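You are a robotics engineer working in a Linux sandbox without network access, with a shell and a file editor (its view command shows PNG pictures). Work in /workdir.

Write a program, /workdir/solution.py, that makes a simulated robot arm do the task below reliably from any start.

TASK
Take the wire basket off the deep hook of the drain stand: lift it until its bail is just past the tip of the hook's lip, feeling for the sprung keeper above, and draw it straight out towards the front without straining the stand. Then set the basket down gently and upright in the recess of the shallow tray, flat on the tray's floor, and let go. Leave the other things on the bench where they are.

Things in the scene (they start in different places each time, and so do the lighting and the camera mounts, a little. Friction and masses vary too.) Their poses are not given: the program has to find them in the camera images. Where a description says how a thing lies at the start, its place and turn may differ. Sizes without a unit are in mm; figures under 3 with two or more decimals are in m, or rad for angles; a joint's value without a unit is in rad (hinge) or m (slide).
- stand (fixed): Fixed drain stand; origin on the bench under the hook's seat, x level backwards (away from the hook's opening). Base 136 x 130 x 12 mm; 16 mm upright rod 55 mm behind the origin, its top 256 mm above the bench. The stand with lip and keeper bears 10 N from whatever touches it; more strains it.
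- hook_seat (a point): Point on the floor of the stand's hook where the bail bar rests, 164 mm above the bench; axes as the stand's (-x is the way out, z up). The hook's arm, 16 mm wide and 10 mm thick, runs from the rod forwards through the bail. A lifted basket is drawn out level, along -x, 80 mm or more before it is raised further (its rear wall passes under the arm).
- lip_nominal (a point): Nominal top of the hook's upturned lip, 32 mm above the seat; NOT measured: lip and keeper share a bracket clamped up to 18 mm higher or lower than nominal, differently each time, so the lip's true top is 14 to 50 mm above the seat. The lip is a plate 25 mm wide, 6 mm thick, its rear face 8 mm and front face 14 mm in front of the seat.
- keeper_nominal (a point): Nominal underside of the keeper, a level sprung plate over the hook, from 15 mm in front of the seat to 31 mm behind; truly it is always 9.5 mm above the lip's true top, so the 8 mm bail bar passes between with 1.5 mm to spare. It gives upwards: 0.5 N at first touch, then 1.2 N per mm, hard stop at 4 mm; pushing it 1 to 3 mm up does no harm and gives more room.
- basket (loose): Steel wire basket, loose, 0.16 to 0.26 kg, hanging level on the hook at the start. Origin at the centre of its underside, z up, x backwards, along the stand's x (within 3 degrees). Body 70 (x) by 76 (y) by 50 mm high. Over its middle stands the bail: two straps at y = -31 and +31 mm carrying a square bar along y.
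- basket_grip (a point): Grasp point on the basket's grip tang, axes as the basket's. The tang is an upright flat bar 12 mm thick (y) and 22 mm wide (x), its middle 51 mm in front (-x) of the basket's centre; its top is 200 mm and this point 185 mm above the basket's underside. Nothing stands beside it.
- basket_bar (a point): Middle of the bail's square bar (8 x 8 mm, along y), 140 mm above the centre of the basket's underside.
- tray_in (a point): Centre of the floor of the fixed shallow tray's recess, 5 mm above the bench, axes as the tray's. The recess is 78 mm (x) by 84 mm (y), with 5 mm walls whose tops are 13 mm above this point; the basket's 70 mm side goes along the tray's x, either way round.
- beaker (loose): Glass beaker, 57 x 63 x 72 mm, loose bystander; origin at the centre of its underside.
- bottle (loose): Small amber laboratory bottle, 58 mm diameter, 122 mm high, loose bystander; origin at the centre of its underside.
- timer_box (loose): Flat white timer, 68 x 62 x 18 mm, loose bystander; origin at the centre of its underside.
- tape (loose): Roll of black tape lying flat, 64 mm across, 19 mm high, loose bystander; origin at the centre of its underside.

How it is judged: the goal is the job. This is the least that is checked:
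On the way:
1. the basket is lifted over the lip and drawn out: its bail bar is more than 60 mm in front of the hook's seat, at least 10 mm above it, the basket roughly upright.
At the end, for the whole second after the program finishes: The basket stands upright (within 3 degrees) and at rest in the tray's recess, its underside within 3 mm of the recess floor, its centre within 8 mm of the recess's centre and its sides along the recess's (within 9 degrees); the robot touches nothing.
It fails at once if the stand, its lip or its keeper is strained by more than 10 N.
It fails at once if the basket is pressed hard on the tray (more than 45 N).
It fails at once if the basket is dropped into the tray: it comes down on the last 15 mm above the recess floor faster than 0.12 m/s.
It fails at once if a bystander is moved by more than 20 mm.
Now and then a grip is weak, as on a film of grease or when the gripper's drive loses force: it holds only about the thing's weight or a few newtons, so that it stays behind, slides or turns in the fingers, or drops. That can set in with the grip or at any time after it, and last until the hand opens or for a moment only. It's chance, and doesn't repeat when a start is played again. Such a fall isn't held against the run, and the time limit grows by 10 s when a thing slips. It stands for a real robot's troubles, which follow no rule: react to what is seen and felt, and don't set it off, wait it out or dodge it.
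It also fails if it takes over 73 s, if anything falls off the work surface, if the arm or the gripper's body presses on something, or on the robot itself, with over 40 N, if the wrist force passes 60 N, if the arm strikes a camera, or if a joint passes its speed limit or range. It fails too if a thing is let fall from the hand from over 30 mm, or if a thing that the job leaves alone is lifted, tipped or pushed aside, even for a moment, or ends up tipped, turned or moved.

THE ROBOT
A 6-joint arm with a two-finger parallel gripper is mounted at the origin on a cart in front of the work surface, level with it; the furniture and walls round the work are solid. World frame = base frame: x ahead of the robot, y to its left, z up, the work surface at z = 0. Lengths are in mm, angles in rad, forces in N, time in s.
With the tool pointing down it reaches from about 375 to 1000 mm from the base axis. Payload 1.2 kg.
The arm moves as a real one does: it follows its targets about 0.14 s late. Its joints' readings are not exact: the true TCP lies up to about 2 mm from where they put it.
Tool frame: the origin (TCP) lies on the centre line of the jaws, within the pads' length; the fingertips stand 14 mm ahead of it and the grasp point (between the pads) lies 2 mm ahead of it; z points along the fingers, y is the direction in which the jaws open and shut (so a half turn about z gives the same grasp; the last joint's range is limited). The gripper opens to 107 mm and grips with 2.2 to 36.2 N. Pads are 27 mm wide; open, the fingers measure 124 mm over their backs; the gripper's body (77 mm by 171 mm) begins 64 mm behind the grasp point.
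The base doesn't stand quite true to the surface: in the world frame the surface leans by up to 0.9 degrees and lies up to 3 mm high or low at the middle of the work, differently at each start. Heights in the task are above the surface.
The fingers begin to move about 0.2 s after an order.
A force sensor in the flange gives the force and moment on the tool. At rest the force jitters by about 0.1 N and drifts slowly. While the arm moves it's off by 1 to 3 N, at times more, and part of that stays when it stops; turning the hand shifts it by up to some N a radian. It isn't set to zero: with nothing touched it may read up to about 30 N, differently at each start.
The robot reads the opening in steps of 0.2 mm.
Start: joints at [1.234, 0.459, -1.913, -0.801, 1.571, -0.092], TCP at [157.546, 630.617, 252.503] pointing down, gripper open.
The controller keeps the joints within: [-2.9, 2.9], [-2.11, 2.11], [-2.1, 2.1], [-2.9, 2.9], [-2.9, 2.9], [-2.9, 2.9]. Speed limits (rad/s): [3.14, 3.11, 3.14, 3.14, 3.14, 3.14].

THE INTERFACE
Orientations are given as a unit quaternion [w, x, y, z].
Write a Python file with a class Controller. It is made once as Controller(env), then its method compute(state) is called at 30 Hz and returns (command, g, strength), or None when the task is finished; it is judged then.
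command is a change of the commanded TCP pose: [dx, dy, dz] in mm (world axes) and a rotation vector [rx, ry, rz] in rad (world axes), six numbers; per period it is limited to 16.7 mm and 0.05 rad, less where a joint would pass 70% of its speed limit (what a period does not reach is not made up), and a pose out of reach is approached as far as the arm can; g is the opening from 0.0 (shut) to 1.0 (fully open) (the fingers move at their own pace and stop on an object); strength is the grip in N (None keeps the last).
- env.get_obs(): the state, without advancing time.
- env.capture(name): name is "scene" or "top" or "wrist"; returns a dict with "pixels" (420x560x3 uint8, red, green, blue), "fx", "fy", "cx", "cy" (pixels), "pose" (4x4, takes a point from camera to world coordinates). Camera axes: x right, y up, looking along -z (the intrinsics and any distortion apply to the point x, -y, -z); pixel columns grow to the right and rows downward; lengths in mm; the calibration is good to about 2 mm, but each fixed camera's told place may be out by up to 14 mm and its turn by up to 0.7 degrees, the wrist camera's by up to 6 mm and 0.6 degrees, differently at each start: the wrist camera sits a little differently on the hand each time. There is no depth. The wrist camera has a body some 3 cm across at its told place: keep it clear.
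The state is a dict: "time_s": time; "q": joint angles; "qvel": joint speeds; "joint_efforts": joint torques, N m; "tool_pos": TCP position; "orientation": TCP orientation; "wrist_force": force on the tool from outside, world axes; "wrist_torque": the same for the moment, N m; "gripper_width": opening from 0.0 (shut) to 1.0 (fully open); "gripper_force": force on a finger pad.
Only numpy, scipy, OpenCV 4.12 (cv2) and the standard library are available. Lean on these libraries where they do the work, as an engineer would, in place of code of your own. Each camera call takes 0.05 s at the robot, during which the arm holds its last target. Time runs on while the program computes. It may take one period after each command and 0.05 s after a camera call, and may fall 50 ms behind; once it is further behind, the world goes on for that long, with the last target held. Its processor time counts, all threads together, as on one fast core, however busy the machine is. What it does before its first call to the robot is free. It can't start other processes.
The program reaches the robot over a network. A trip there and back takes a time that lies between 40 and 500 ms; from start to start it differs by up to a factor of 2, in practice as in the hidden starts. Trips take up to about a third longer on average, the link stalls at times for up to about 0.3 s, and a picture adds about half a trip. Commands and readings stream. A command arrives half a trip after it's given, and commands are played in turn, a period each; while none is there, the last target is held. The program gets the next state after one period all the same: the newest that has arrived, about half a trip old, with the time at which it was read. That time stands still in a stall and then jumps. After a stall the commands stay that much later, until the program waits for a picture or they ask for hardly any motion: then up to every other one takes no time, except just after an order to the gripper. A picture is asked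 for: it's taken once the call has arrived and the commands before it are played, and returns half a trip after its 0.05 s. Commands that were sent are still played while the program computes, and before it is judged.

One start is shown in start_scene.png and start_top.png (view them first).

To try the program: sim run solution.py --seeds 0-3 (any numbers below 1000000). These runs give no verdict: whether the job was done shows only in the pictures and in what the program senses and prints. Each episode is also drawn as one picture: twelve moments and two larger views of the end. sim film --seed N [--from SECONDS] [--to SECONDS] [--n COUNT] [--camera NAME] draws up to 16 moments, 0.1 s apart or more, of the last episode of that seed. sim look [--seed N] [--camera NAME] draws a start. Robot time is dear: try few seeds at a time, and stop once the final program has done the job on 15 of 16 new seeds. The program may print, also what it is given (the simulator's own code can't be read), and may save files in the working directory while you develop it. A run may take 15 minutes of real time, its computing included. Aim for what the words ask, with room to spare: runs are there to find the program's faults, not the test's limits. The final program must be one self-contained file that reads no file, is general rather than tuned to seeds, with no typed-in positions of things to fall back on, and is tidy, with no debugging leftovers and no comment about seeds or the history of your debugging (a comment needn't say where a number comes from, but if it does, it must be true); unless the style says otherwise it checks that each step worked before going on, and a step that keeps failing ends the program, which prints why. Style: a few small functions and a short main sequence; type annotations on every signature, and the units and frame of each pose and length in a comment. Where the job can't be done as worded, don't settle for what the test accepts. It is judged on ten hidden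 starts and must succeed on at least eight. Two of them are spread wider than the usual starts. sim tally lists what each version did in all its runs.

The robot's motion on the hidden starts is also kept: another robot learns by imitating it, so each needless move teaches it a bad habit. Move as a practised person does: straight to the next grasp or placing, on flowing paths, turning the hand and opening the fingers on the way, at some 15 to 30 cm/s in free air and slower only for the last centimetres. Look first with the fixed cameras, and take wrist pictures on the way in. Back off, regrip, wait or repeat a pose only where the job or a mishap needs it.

View /workdir/start_scene.png

View /workdir/start_top.png

```bash
cd /workdir; ls -la; sim --help; sim run --help; sim look --help; sim film --help; nproc; python3 -c "import cv2,scipy,numpy;print(cv2.__version__,scipy.__version__,numpy.__version__)"; python3 -c "import matplotlib"
```

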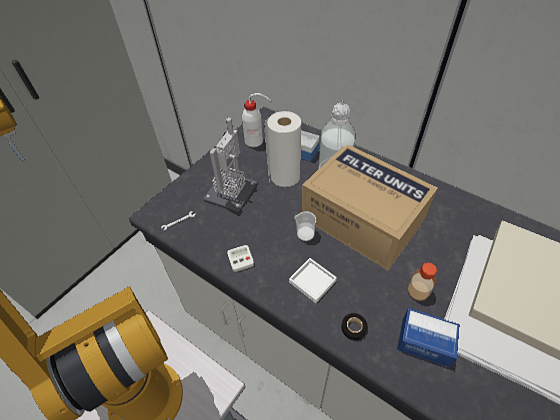

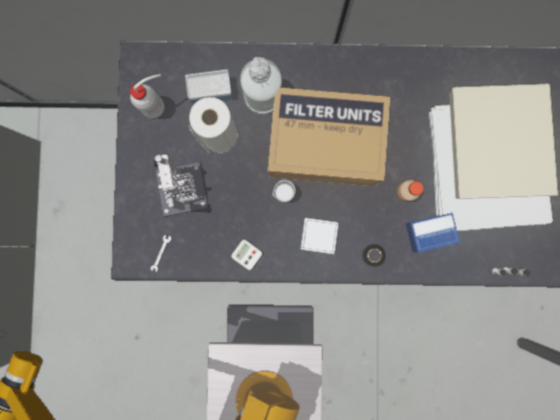

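```text
total 516
drwxr-xr-x  3 agent agent   4096 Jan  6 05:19 .
drwxr-xr-x 23 root  root    4096 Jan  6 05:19 ..
drwxr-xr-x  2 agent agent   4096 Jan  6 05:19 pics
-rw-r--r--  1 agent agent 298734 Jan  1  1970 start_scene.png
-rw-r--r--  1 agent agent 216857 Jan  1  1970 start_top.png
usage: sim [-h] {run,look,film,tally} ...

positional arguments:
  {run,look,film,tally}

options:
  -h, --help            show this help message and exit
usage: sim run [-h] [--seeds SEEDS] [--film] program

positional arguments:
  program

options:
  -h, --help     show this help message and exit
  --seeds SEEDS
  --film
usage: sim look [-h] [--seed SEED] [--camera CAMERA]

options:
  -h, --help       show this help message and exit
  --seed SEED
  --camera CAMERA
usage: sim film [-h] [--seed SEED] [--from START] [--to STOP] [--n N]
                [--camera CAMERA]

options:
  -h, --help       show this help message and exit
  --seed SEED
  --from START
  --to STOP
  --n N
  --camera CAMERA
4
4.12.0 1.16.1 2.3.5
Traceback (most recent call last):
  File "<string>", line 1, in <module>
    import matplotlib
ModuleNotFoundError: No module named 'matplotlib'
```

```bash
cd /workdir; for s in 0 1 2 3 4 5; do for c in scene top; do sim look --seed $s --camera $c; done; done; sim look --seed 0 --camera wrist; ls pics; sim tally
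```

```text
picture: /workdir/pics/look_1.png
picture: /workdir/pics/look_2.png
picture: /workdir/pics/look_3.png
picture: /workdir/pics/look_4.png
picture: /workdir/pics/look_5.png
picture: /workdir/pics/look_6.png
picture: /workdir/pics/look_7.png
picture: /workdir/pics/look_8.png
picture: /workdir/pics/look_9.png
picture: /workdir/pics/look_10.png
picture: /workdir/pics/look_11.png
picture: /workdir/pics/look_12.png
picture: /workdir/pics/look_13.png
look_1.png
look_10.png
look_11.png
look_12.png
look_13.png
look_2.png
look_3.png
look_4.png
look_5.png
look_6.png
look_7.png
look_8.png
look_9.png
no runs yet
```

```bash
cd /workdir; python3 -c "
import cv2,numpy as np
im=[cv2.imread(f'pics/look_{i}.png') for i in range(1,14)]
print([i.shape for i in im])
cv2.imwrite('a.png',np.vstack([np.hstack(im[0:6:2]),np.hstack(im[1:6:2]),np.hstack(im[6:12:2]),np.hstack(im[7:12:2])]))
"
```

View /workdir/a.png

View /workdir/pics/look_13.png

```text
[(420, 560, 3), (420, 560, 3), (420, 560, 3), (420, 560, 3), (420, 560, 3), (420, 560, 3), (420, 560, 3), (420, 560, 3), (420, 560, 3), (420, 560, 3), (420, 560, 3), (420, 560, 3), (420, 560, 3)]
```

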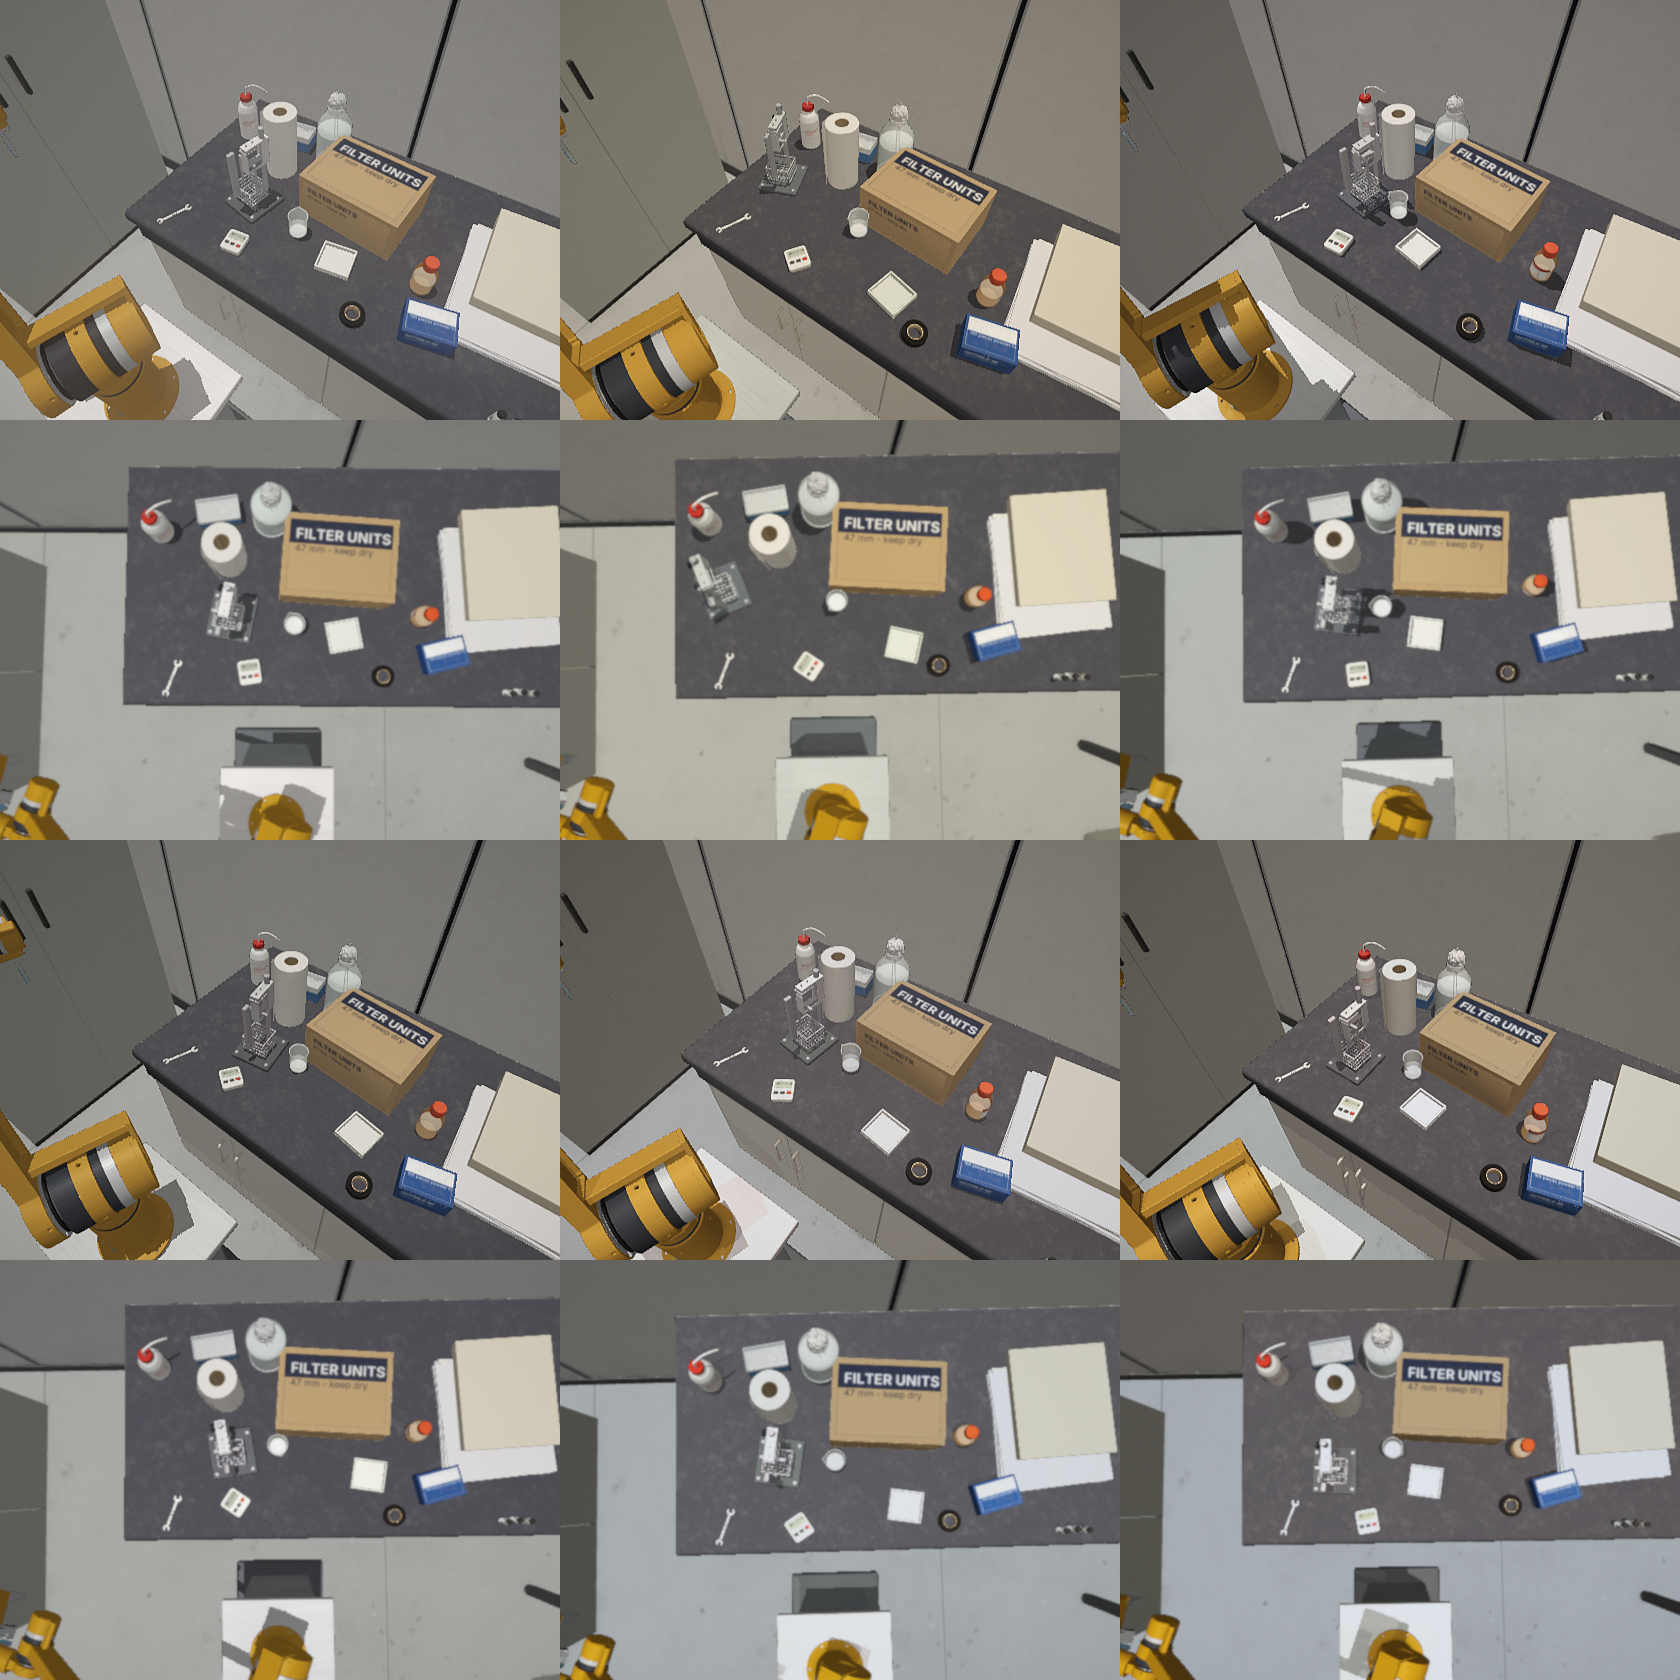

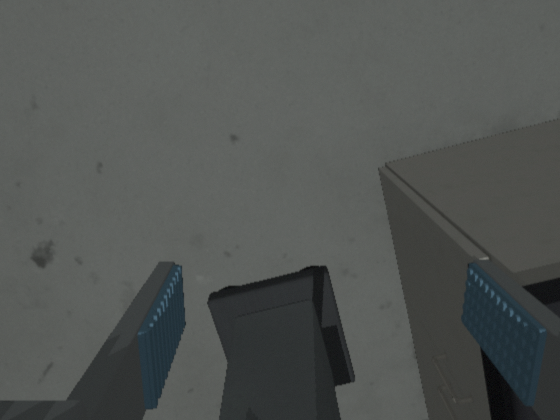

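```bash
cd /workdir; mkdir -p data; cat > probe0.py <<'E'
import numpy as np, pickle, time, os
class Controller:
    def __init__(s, env):
        s.env=env; s.n=0
        st=env.get_obs(); print(st)
        d={'state':st}
        for c in ('scene','top','wrist'):
            d[c]=env.capture(c); print(c,{k:v for k,v in d[c].items() if k!='pixels'}); print(env.get_obs()['time_s'])
        k=len(os.listdir('data'))
        pickle.dump(d,open(f'data/start_{k}.pkl','wb'))
    def compute(s,st):
        s.n+=1
        print(s.n,st['time_s'])
        if s.n>5: return None
        return np.zeros(6),1.0,None
E
sim run probe0.py --seeds 0; ls data
```

```text
seed 0: ran (2.34 s)
  peaks (forces smoothed over 0.04 s; joint_speed as a share of its limit): {'wrist_N': 0.02, 'joint_speed': 0.0}
  printed:
    {'time_s': 0.0, 'q': array([ 1.23359501,  0.4591255 , -1.91327221, -0.80003896,  1.57080415,
           -0.09241274]), 'qvel': array([ 0.00065641, -0.0004072 , -0.00125932, -0.00081243, -0.00132136,
           -0.00028195]), 'joint_efforts': array([-3.19857416e-02, -2.10499317e+01,  8.14535865e+00, -1.95128402e+00,
           -4.96291861e-03,  2.98035070e-03]), 'tool_pos': array([157.44966089, 630.33416778, 251.85643069]), 'orientation': array([ 4.18666919e-04,  7.88146703e-01,  6.15486933e-01, -6.59567296e-04]), 'wrist_force': array([ 3.01555362,  5.53464095, -9.25385774]), 'wrist_torque': array([ 0.14408966, -0.18083686, -0.06062337]), 'gripper_force': 0.0, 'gripper_width': 0.9995597602098165}
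    scene {'fx': 387.57078971766987, 'fy': 387.57078971766987, 'cx': 289.5904596539996, 'cy': 203.86319258318596, 'pose': array([[ 5.53662464e-01,  6.46223456e-01, -5.25217213e-01,
            -6.20981211e+00],
           [-8.31954924e-01,  4.01846075e-01, -3.82584288e-01,
            -4.27171967e+02],
           [-3.61784653e-02,  6.48779606e-01,  7.60115874e-01,
             9.14860723e+02],
           [ 0.00000000e+00,  0.00000000e+00,  0.00000000e+00,
             1.00000000e+00]])}
    0.2
    top {'fx': 527.1236173186998, 'fy': 527.1236173186998, 'cx': 280.30009278255955, 'cy': 201.67372641443734, 'pose': array([[-3.00779185e-03,  9.97574890e-01, -6.95362632e-02,
             4.62022104e+02],
           [-9.99967926e-01, -3.51659557e-03, -7.19584331e-03,
            -1.74357072e+01],
           [-7.42292352e-03,  6.95123893e-02,  9.97553471e-01,
             1.51331417e+03],
           [ 0.00000000e+00,  0.00000000e+00,  0.00000000e+00,
             1.00000000e+00]])}
    0.4667
    wrist {'fx': 449.1998951560656, 'fy': 449.1998951560656, 'cx': 277.59407920238203, 'cy': 203.00021743078992, 'pose': array([[ 9.70144120e-01,  2.33058949e-01,  6.71112019e-02,
             1.62572382e+02],
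           [-2.42526408e-01,  9.30936536e-01,  2.73016681e-01,
             7.09481009e+02],
           [ 1.15271109e-03, -2.81141766e-01,  9.59665555e-01,
             3.94760077e+02],
           [ 0.00000000e+00,  0.00000000e+00,  0.00000000e+00,
             1.00000000e+00]])}
    0.7333
    1 0.7333
    2 0.7667
    3 0.7917
    4 0.8333
    5 0.8583
    6 0.9
seed 0 drawn, picture: /workdir/pics/film_1_0.png
1 run
start_0.pkl
```

```bash
cd /workdir; cat > probe1.py <<'E'
import numpy as np, pickle, os
from scipy.spatial.transform import Rotation as R
def down(yaw): return R.from_euler('z',yaw)*R.from_euler('x',np.pi)
def ray(c,u,v,z):
    d=c['pose'][:3,:3]@np.array([(u-c['cx'])/c['fx'],-(v-c['cy'])/c['fy'],-1]);o=c['pose'][:3,3]
    return o+d*(z-o[2])/d[2]
class Controller:
    def __init__(s, env):
        s.env=env; s.st=env.get_obs(); s.p=s.st['tool_pos'].copy(); q=s.st['orientation']; s.r=R.from_quat(q,scalar_first=True)
        s.log=[]; s.pics=[]; s.gen=s.main()
    def move(s,p,r,T):
        p0,r0=s.p.copy(),s.r; rv=(r*r0.inv()).as_rotvec(); n=int(T*30); last=0
        for i in range(1,n+1):
            t=i/n; a=t**3*(10-15*t+6*t*t)
            yield np.r_[(p-p0)*(a-last),rv*(a-last)],1.0,None
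            last=a
        s.p=np.array(p,float); s.r=r
    def wait(s,n):
        for i in range(n): yield np.zeros(6),1.0,None
    def snap(s,n='wrist'):
        c=s.env.capture(n); c['st']=s.env.get_obs(); c['name']=n; s.pics.append(c); return c
    def main(s):
        top=s.snap('top'); s.snap('scene'); s.snap()
        o=ray(top,232,195,12); t=ray(top,343,215,10); print(o,t)
        yaw=-0.17; ex=np.array([np.cos(yaw),np.sin(yaw),0]); ey=np.array([-ex[1],ex[0],0]); o[2]=0; t[2]=0
        for d,r,T in [((-130,150,330),down(yaw+.5),2.5),((-150,0,330),down(yaw),1.5),((-190,0,260),down(yaw)*R.from_euler('y',0.6),1.5),((-110,0,300),down(yaw),1.5),((-51,0,290),down(yaw),1)]:
            yield from s.move(o+ex*d[0]+ey*d[1]+[0,0,d[2]],r,T); s.snap(); yield from s.wait(12); s.snap()
        yield from s.move(o-ex*150+[0,0,300],down(yaw),1)
        yield from s.move(t+[-51,0,250],down(0),2); yield from s.wait(12); s.snap()
        pickle.dump((s.pics,s.log),open('data/p1.pkl','wb'))
    def compute(s,st):
        s.st=st; s.log.append(st)
        return next(s.gen,None)
E
sim run probe1.py --seeds 0; python3 -c "
import pickle,cv2,numpy as np
p,l=pickle.load(open('data/p1.pkl','rb'))
for i,c in enumerate(p): cv2.imwrite(f'data/p1_{i}.png',cv2.resize(c['pixels'][...,::-1],None,fx=2,fy=2,interpolation=cv2.INTER_CUBIC))
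im=[p[i]['pixels'][...,::-1] for i in (4,6,8,10,12,13)]
cv2.imwrite('a.png',np.vstack([np.hstack(im[:3]),np.hstack(im[3:])]))
"
```

View /workdir/a.png

```text
seed 0: ran (18.49 s)
  peaks (forces smoothed over 0.04 s; joint_speed as a share of its limit): {'wrist_N': 0.51, 'joint_speed': 0.38}
  printed:
    [586.29107754 131.4575615   12.        ] [ 528.09302011 -185.26128514   10.        ]
seed 0 drawn, picture: /workdir/pics/film_2_0.png
1 run
```

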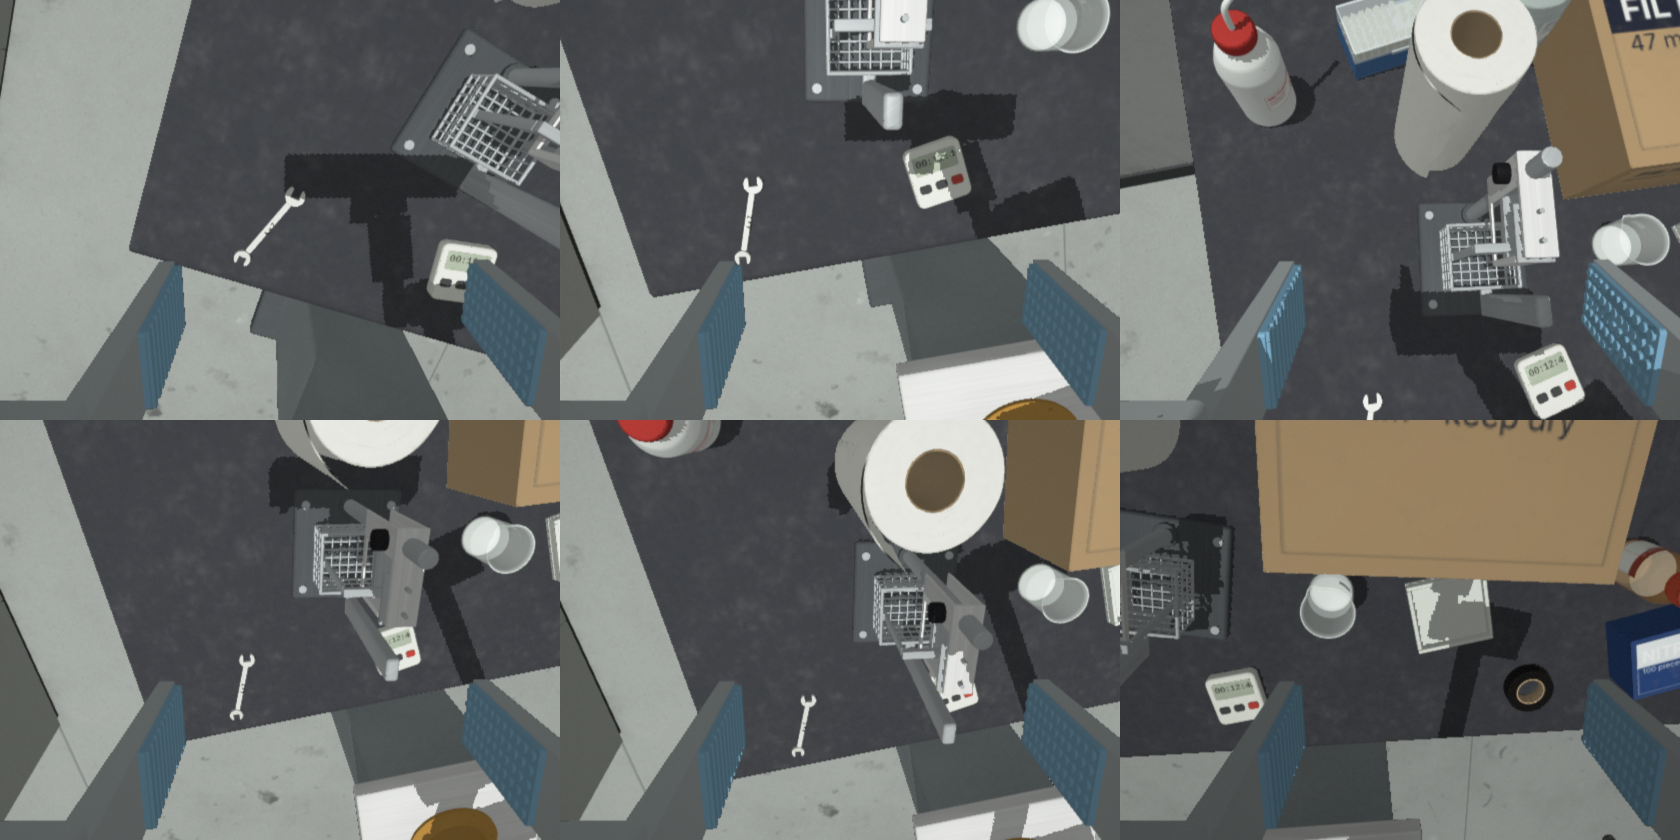

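```bash
cd /workdir; python3 -c "
import pickle,cv2,numpy as np
p,l=pickle.load(open('data/p1.pkl','rb'))
def cr(i,x,y,w,h,s): 
    a=(255*(p[i]['pixels'][y:y+h,x:x+w,::-1]/255.)**.8).astype('uint8');return cv2.resize(a,None,fx=s,fy=s,interpolation=cv2.INTER_CUBIC)
cv2.imwrite('a.png',np.hstack([cr(8,280,130,180,220,4),cr(10,280,60,180,220,4)]))
cv2.imwrite('b.png',np.hstack([cr(1,210,120,90,110,8),cr(0,190,140,90,110,8)]))
from scipy.spatial.transform import Rotation as R
np.set_printoptions(precision=3,suppress=True)
for c in p[2:]:
    T=np.eye(4);T[:3,:3]=R.from_quat(c['st']['orientation'],scalar_first=True).as_matrix();T[:3,3]=c['st']['tool_pos']
    H=np.linalg.inv(T)@c['pose'];print(c['st']['time_s'],c['st']['tool_pos'],H[:3,3],R.from_matrix(H[:3,:3]).as_rotvec(),c['pose'][:3,3])
for s in l[::6]: print(round(s['time_s'],2),s['tool_pos'],s['wrist_force'],s['wrist_torque'])
"
```

View /workdir/a.png

View /workdir/b.png

```text
0.7333 [157.443 630.331 251.847] [  77.809  -14.227 -143.033] [2.069 2.069 0.294] [162.572 709.481 394.76 ]
3.5 [483.175 301.994 330.591] [  77.25   -15.255 -142.945] [2.071 2.067 0.293] [551.054 341.477 473.655]
4.1667 [483.63  301.581 330.651] [  77.795  -14.267 -143.019] [2.069 2.069 0.294] [552.386 340.235 473.789]
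5.9333 [470.139 171.8   357.71 ] [  77.521  -15.69  -142.823] [2.074 2.064 0.292] [553.282 175.286 498.17 ]
6.6 [470.017 171.353 357.813] [  77.804  -14.266 -143.016] [2.069 2.069 0.294] [553.229 173.261 498.464]
8.375 [550.112 236.659 390.641] [  77.746  -13.631 -142.196] [2.066 2.064 0.301] [559.601 258.534 551.518]
9.05 [550.339 236.873 390.563] [  77.823  -14.203 -143.045] [2.069 2.069 0.294] [559.449 259.495 552.197]
10.8167 [628.902 223.518 430.223] [  76.677  -14.306 -142.674] [2.071 2.074 0.287] [725.699 231.22  560.649]
11.5 [629.16  223.349 430.55 ] [  77.765  -14.243 -143.049] [2.069 2.069 0.294] [727.286 230.739 561.049]
12.775 [686.901 213.433 420.56 ] [  76.592  -14.227 -142.318] [2.068 2.069 0.294] [783.794 220.969 550.477]
13.45 [687.316 213.366 420.571] [  77.768  -14.244 -143.064] [2.069 2.069 0.294] [785.444 220.752 551.087]
17.125 [ 628.397 -111.812  380.592] [  77.769  -14.41  -143.133] [2.069 2.069 0.294] [723.857 -87.728 511.168]
0.0 [157.45  630.334 251.856] [ 3.016  5.535 -9.254] [ 0.144 -0.181 -0.061]
0.93 [157.446 630.333 251.856] [ 2.97   5.645 -9.529] [ 0.146 -0.182 -0.057]
1.12 [157.781 630.047 251.798] [ 2.766  5.847 -9.377] [ 0.16  -0.174 -0.061]
1.32 [163.399 624.38  253.239] [ 1.97   6.081 -9.615] [ 0.165 -0.157 -0.062]
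1.53 [180.025 607.878 257.668] [ 2.094  6.585 -9.775] [ 0.156 -0.145 -0.063]
1.73 [207.816 580.171 264.565] [ 4.516  6.678 -9.615] [ 0.149 -0.189 -0.067]
1.93 [245.991 542.266 274.06 ] [ 5.724  5.638 -8.787] [ 0.128 -0.201 -0.065]
2.13 [291.372 496.625 285.149] [ 4.613  5.151 -8.616] [ 0.093 -0.234 -0.072]
2.33 [339.7   447.857 296.933] [ 6.643  6.102 -9.231] [ 0.047 -0.253 -0.074]
2.53 [385.632 400.406 307.572] [ 3.842  2.985 -8.89 ] [ 0.01  -0.261 -0.062]
2.73 [424.093 361.288 316.787] [  8.15    3.527 -11.12 ] [-0.02  -0.285 -0.073]
2.93 [455.608 329.051 324.266] [ 8.156  2.695 -9.224] [-0.027 -0.306 -0.079]
3.13 [474.074 310.663 329.371] [ 7.689  1.557 -9.544] [-0.069 -0.288 -0.079]
3.6 [483.32  301.892 330.63 ] [ 7.14   1.951 -9.481] [-0.025 -0.264 -0.07 ]
3.8 [483.485 301.745 330.647] [ 7.408  1.821 -9.483] [-0.042 -0.267 -0.071]
4.26 [483.639 301.57  330.647] [ 7.606  1.758 -9.475] [-0.034 -0.263 -0.072]
4.47 [483.686 301.49  330.646] [ 7.316  2.06  -9.71 ] [-0.034 -0.257 -0.07 ]
4.67 [482.332 296.933 329.657] [  7.94    1.193 -10.04 ] [-0.019 -0.285 -0.076]
4.87 [476.936 279.889 330.241] [ 8.526  0.959 -9.128] [-0.048 -0.283 -0.08 ]
5.07 [469.864 251.54  332.646] [  8.33   -0.259 -11.031] [-0.079 -0.255 -0.077]
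5.27 [470.157 222.078 342.197] [ 9.272 -1.626 -9.445] [-0.105 -0.285 -0.079]
5.47 [470.554 195.236 351.062] [ 7.785 -1.116 -9.361] [-0.131 -0.285 -0.067]
5.67 [470.308 177.936 356.047] [ 9.163 -1.59  -8.794] [-0.16  -0.301 -0.079]
6.13 [470.034 171.587 357.666] [ 8.371 -1.414 -9.746] [-0.143 -0.279 -0.071]
6.33 [470.009 171.451 357.764] [ 8.605 -1.473 -9.822] [-0.138 -0.284 -0.075]
6.8 [470.013 171.339 357.811] [ 8.543 -1.261 -9.471] [-0.144 -0.287 -0.082]
7.0 [470.749 171.377 358.333] [ 8.248 -1.315 -9.747] [-0.153 -0.274 -0.071]
7.2 [476.908 175.165 362.093] [ 7.969 -1.668 -9.403] [-0.142 -0.237 -0.077]
7.4 [490.64  184.623 368.593] [ 8.012 -1.762 -7.736] [-0.143 -0.16  -0.075]
7.6 [509.45  199.044 377.212] [ 8.303 -1.68  -8.643] [-0.085 -0.068 -0.078]
7.8 [528.197 215.438 384.365] [ 8.482 -1.094 -7.008] [-0.048  0.031 -0.064]
8.0 [541.986 228.874 388.246] [ 7.269 -1.913 -6.5  ] [ 0.002  0.115 -0.06 ]
8.47 [550.262 236.648 390.933] [ 7.543 -2.092 -5.818] [-0.005  0.171 -0.066]
8.68 [550.339 236.73  390.782] [ 7.556 -2.113 -6.277] [-0.001  0.167 -0.066]
9.15 [550.338 236.884 390.564] [ 7.64  -2.099 -6.091] [-0.001  0.167 -0.063]
9.35 [550.319 236.876 390.514] [ 7.825 -2.172 -6.035] [-0.005  0.168 -0.063]
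9.55 [552.568 237.053 390.642] [ 7.742 -1.86  -6.833] [-0.003  0.174 -0.064]
9.75 [561.822 235.552 395.283] [ 7.552 -2.343 -7.189] [-0.008  0.108 -0.071]
9.94 [577.079 232.941 404.42 ] [ 7.574 -0.966 -8.48 ] [-0.041  0.001 -0.059]
10.15 [597.222 229.396 414.667] [ 8.461 -0.589 -9.406] [-0.06  -0.171 -0.065]
10.35 [614.534 226.231 422.983] [  8.291  -2.84  -10.004] [-0.103 -0.286 -0.058]
10.55 [625.503 224.183 427.918] [ 8.659 -1.883 -9.618] [-0.114 -0.356 -0.053]
11.03 [628.889 223.491 430.822] [  8.     -1.577 -10.109] [-0.113 -0.388 -0.06 ]
11.22 [629.052 223.401 430.694] [  8.151  -1.734 -10.224] [-0.122 -0.385 -0.056]
11.7 [629.171 223.348 430.537] [  7.85   -1.764 -10.647] [-0.115 -0.374 -0.051]
11.9 [630.695 223.14  430.619] [  8.273  -1.968 -10.48 ] [-0.12  -0.376 -0.058]
12.1 [641.576 221.367 428.945] [  7.76   -1.82  -10.551] [-0.117 -0.364 -0.059]
12.3 [661.405 217.86  424.686] [  7.605  -1.332 -10.61 ] [-0.117 -0.386 -0.052]
12.5 [679.262 214.688 421.009] [  8.569  -1.103 -10.223] [-0.118 -0.421 -0.056]
12.97 [687.114 213.464 420.958] [  8.258  -1.854 -10.016] [-0.115 -0.395 -0.057]
13.18 [687.22  213.43  420.784] [  8.241  -1.629 -10.228] [-0.111 -0.39  -0.062]
13.65 [687.324 213.362 420.541] [  8.087  -1.491 -10.201] [-0.119 -0.382 -0.063]
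13.84 [685.614 213.211 419.573] [  8.263  -2.17  -10.092] [-0.127 -0.417 -0.061]
14.05 [666.863 216.406 421.39 ] [  8.251  -1.145 -10.233] [-0.112 -0.431 -0.059]
14.24 [635.259 222.092 426.107] [  8.206  -2.013 -10.485] [-0.128 -0.399 -0.064]
14.45 [603.523 227.629 430.517] [  7.883  -1.599 -10.604] [-0.109 -0.356 -0.063]
14.65 [591.27  229.854 431.174] [  8.131  -2.054 -10.359] [-0.119 -0.384 -0.061]
14.85 [590.164 229.24  429.638] [  8.224  -1.654 -10.415] [-0.098 -0.394 -0.065]
15.05 [591.266 217.856 428.156] [ 7.695 -1.824 -9.297] [-0.084 -0.382 -0.064]
15.25 [594.609 188.513 424.362] [  8.497  -0.39  -10.338] [-0.079 -0.398 -0.062]
15.44 [599.771 143.973 418.076] [ 8.775 -1.103 -9.454] [-0.068 -0.389 -0.067]
15.65 [606.755  82.455 409.383] [  9.583  -2.868 -10.895] [-0.079 -0.402 -0.057]
15.85 [613.609  19.464 401.361] [  8.738  -0.678 -10.405] [-0.081 -0.388 -0.05 ]
16.05 [619.784 -37.518 392.732] [  8.531  -2.07  -10.024] [-0.086 -0.395 -0.048]
16.25 [623.926 -80.148 385.672] [  8.761  -1.906 -10.205] [-0.09  -0.396 -0.054]
16.44 [ 626.804 -103.268  382.102] [  7.537  -1.579 -10.412] [-0.082 -0.416 -0.057]
16.65 [ 628.124 -110.891  380.749] [  8.146  -0.342 -10.185] [-0.063 -0.398 -0.052]
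16.84 [ 628.356 -111.461  380.786] [  8.421  -0.153 -10.507] [-0.053 -0.389 -0.057]
```

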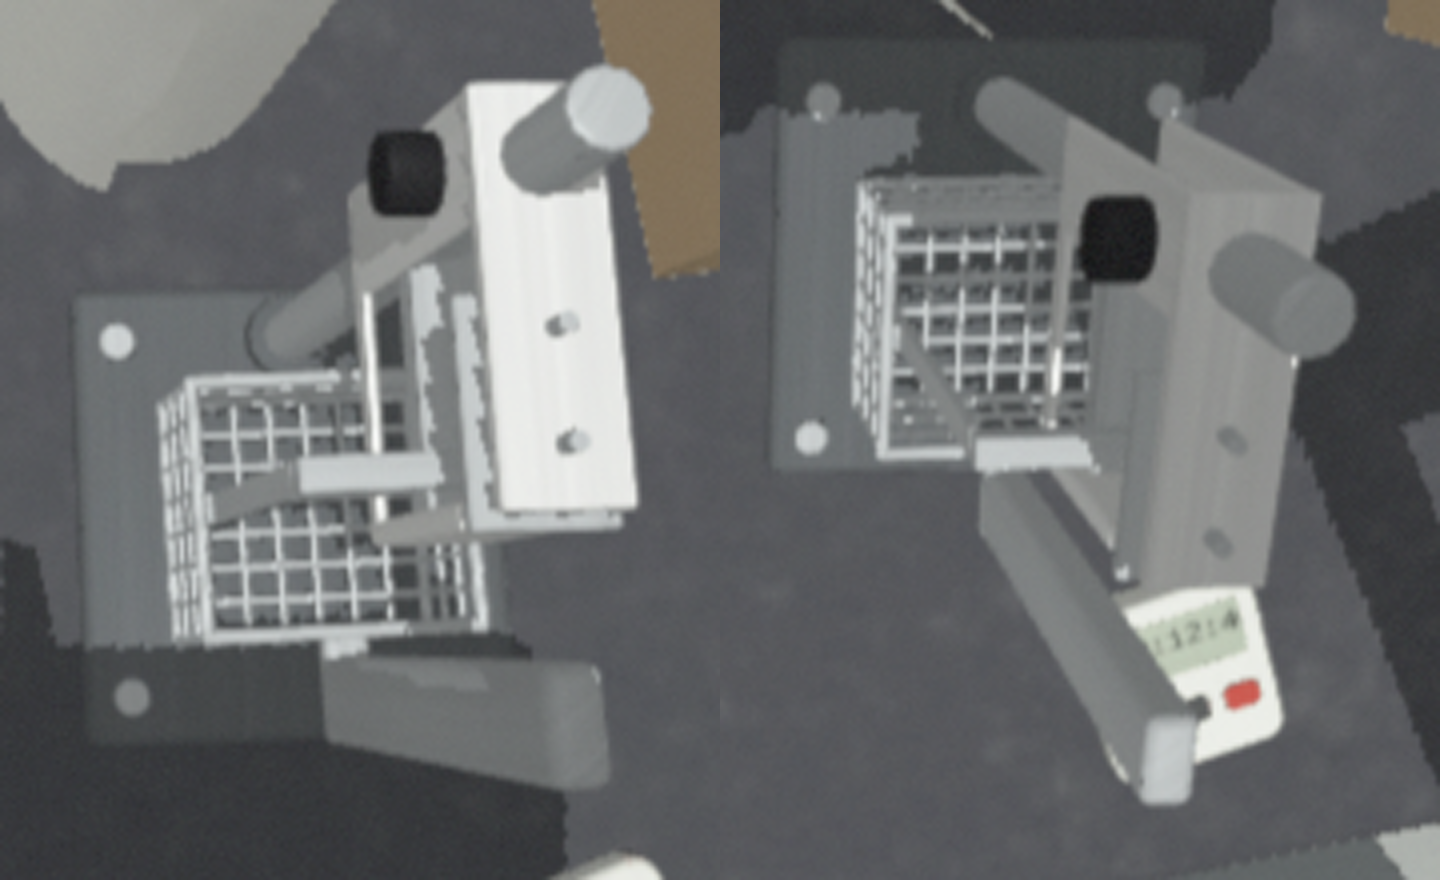

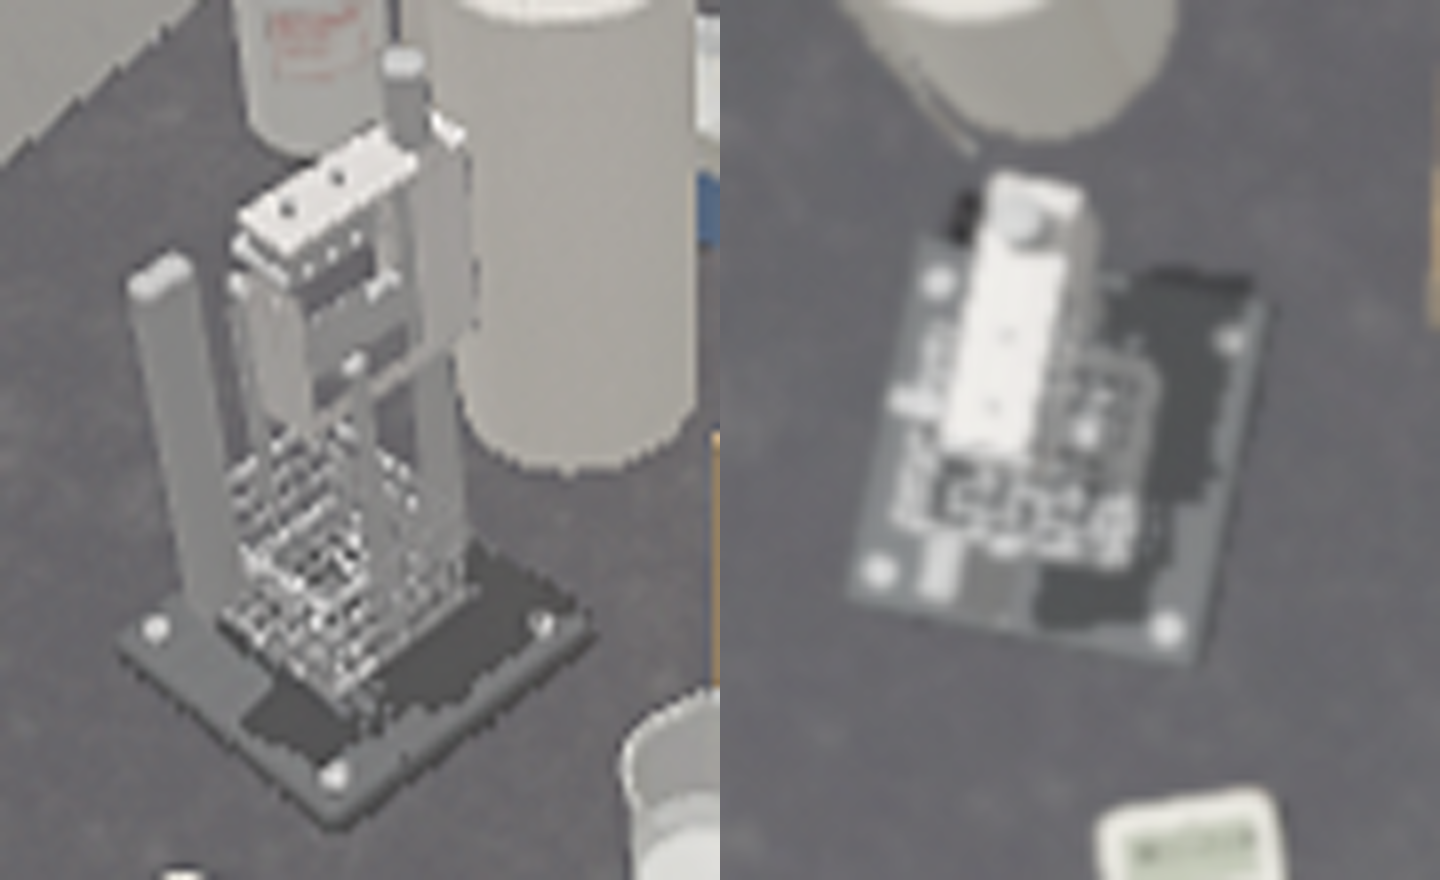

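```bash
cd /workdir; cat > kin.py <<'E'
import pickle,numpy as np
from scipy.spatial.transform import Rotation as R
from scipy.optimize import least_squares
np.set_printoptions(precision=3,suppress=True,linewidth=150)
p,l=pickle.load(open('data/p1.pkl','rb'))
for s in l[::20]: print(round(s['time_s'],2),s['q'],s['tool_pos'])
Q=np.array([s['q'] for s in l]);P=np.array([s['tool_pos'] for s in l]);O=R.from_quat([s['orientation'] for s in l],scalar_first=True).as_matrix()
# planar model
def f(x,show=False):
    d1,a2,a3,d4,d5,d6,a1=x
    W=P-O[:,:,2]*d6
    c,s=np.cos(Q[:,0]),np.sin(Q[:,0]); r=W[:,0]*c+W[:,1]*s; t=-W[:,0]*s+W[:,1]*c
    A=Q[:,1];B=A-Q[:,2];C=B+Q[:,3]
    return np.r_[r-(a1+a2*np.sin(A)+a3*np.sin(B)+d5*np.sin(C)),W[:,2]-(d1+a2*np.cos(A)+a3*np.cos(B)+d5*np.cos(C)),t-d4]
r=least_squares(f,[150,400,400,0,100,200,0]);print(r.x,np.abs(r.fun).max())
E
python3 kin.py
```

```text
0.0 [ 1.234  0.459 -1.913 -0.8    1.571 -0.092] [157.45  630.334 251.856]
1.4 [ 1.213  0.444 -1.931 -0.803  1.571 -0.081] [167.968 619.859 254.534]
2.07 [ 0.974  0.314 -2.056 -0.802  1.571  0.007] [275.683 512.413 281.317]
2.73 [ 0.598  0.221 -2.067 -0.72   1.571  0.087] [424.093 361.288 316.787]
3.67 [ 0.453  0.224 -2.015 -0.67   1.571  0.122] [483.379 301.852 330.642]
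4.59 [ 0.45   0.223 -2.018 -0.67   1.57   0.127] [483.36  299.861 330.015]
5.27 [ 0.326  0.123 -2.101 -0.644  1.57   0.293] [470.157 222.078 342.197]
6.19 [ 0.23   0.071 -2.102 -0.572  1.57   0.4  ] [470.019 171.549 357.693]
7.13 [ 0.236  0.071 -2.102 -0.594  1.559  0.408] [474.013 173.259 360.657]
7.8 [ 0.355  0.147 -2.102 -0.933  1.365  0.509] [528.197 215.438 384.365]
8.74 [ 0.41   0.204 -2.102 -1.101  1.259  0.544] [550.347 236.771 390.696]
9.68 [ 0.394  0.204 -2.052 -1.001  1.294  0.537] [557.531 236.28  392.799]
10.35 [ 0.279  0.295 -1.618 -0.3    1.512  0.454] [614.534 226.231 422.983]
11.56 [ 0.254  0.347 -1.482 -0.111  1.56   0.425] [629.167 223.356 430.545]
12.22 [ 0.24   0.39  -1.428 -0.101  1.558  0.411] [653.522 219.261 426.404]
13.18 [ 0.222  0.45  -1.349 -0.082  1.555  0.393] [687.22  213.43  420.784]
14.12 [ 0.238  0.397 -1.426 -0.104  1.557  0.409] [656.757 218.269 423.049]
14.78 [ 0.279  0.283 -1.574 -0.139  1.564  0.449] [590.257 229.847 430.095]
15.44 [ 0.149  0.259 -1.643 -0.188  1.539  0.278] [599.771 143.973 418.076]
16.12 [-0.154  0.285 -1.696 -0.291  1.485 -0.118] [621.185 -53.605 389.867]
16.78 [-0.238  0.316 -1.683 -0.319  1.472 -0.234] [ 628.32  -111.398  380.779]
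[263.58 518.4  379.15  59.96 153.79 203.79  -0.  ] 3.410605131648481e-13
```

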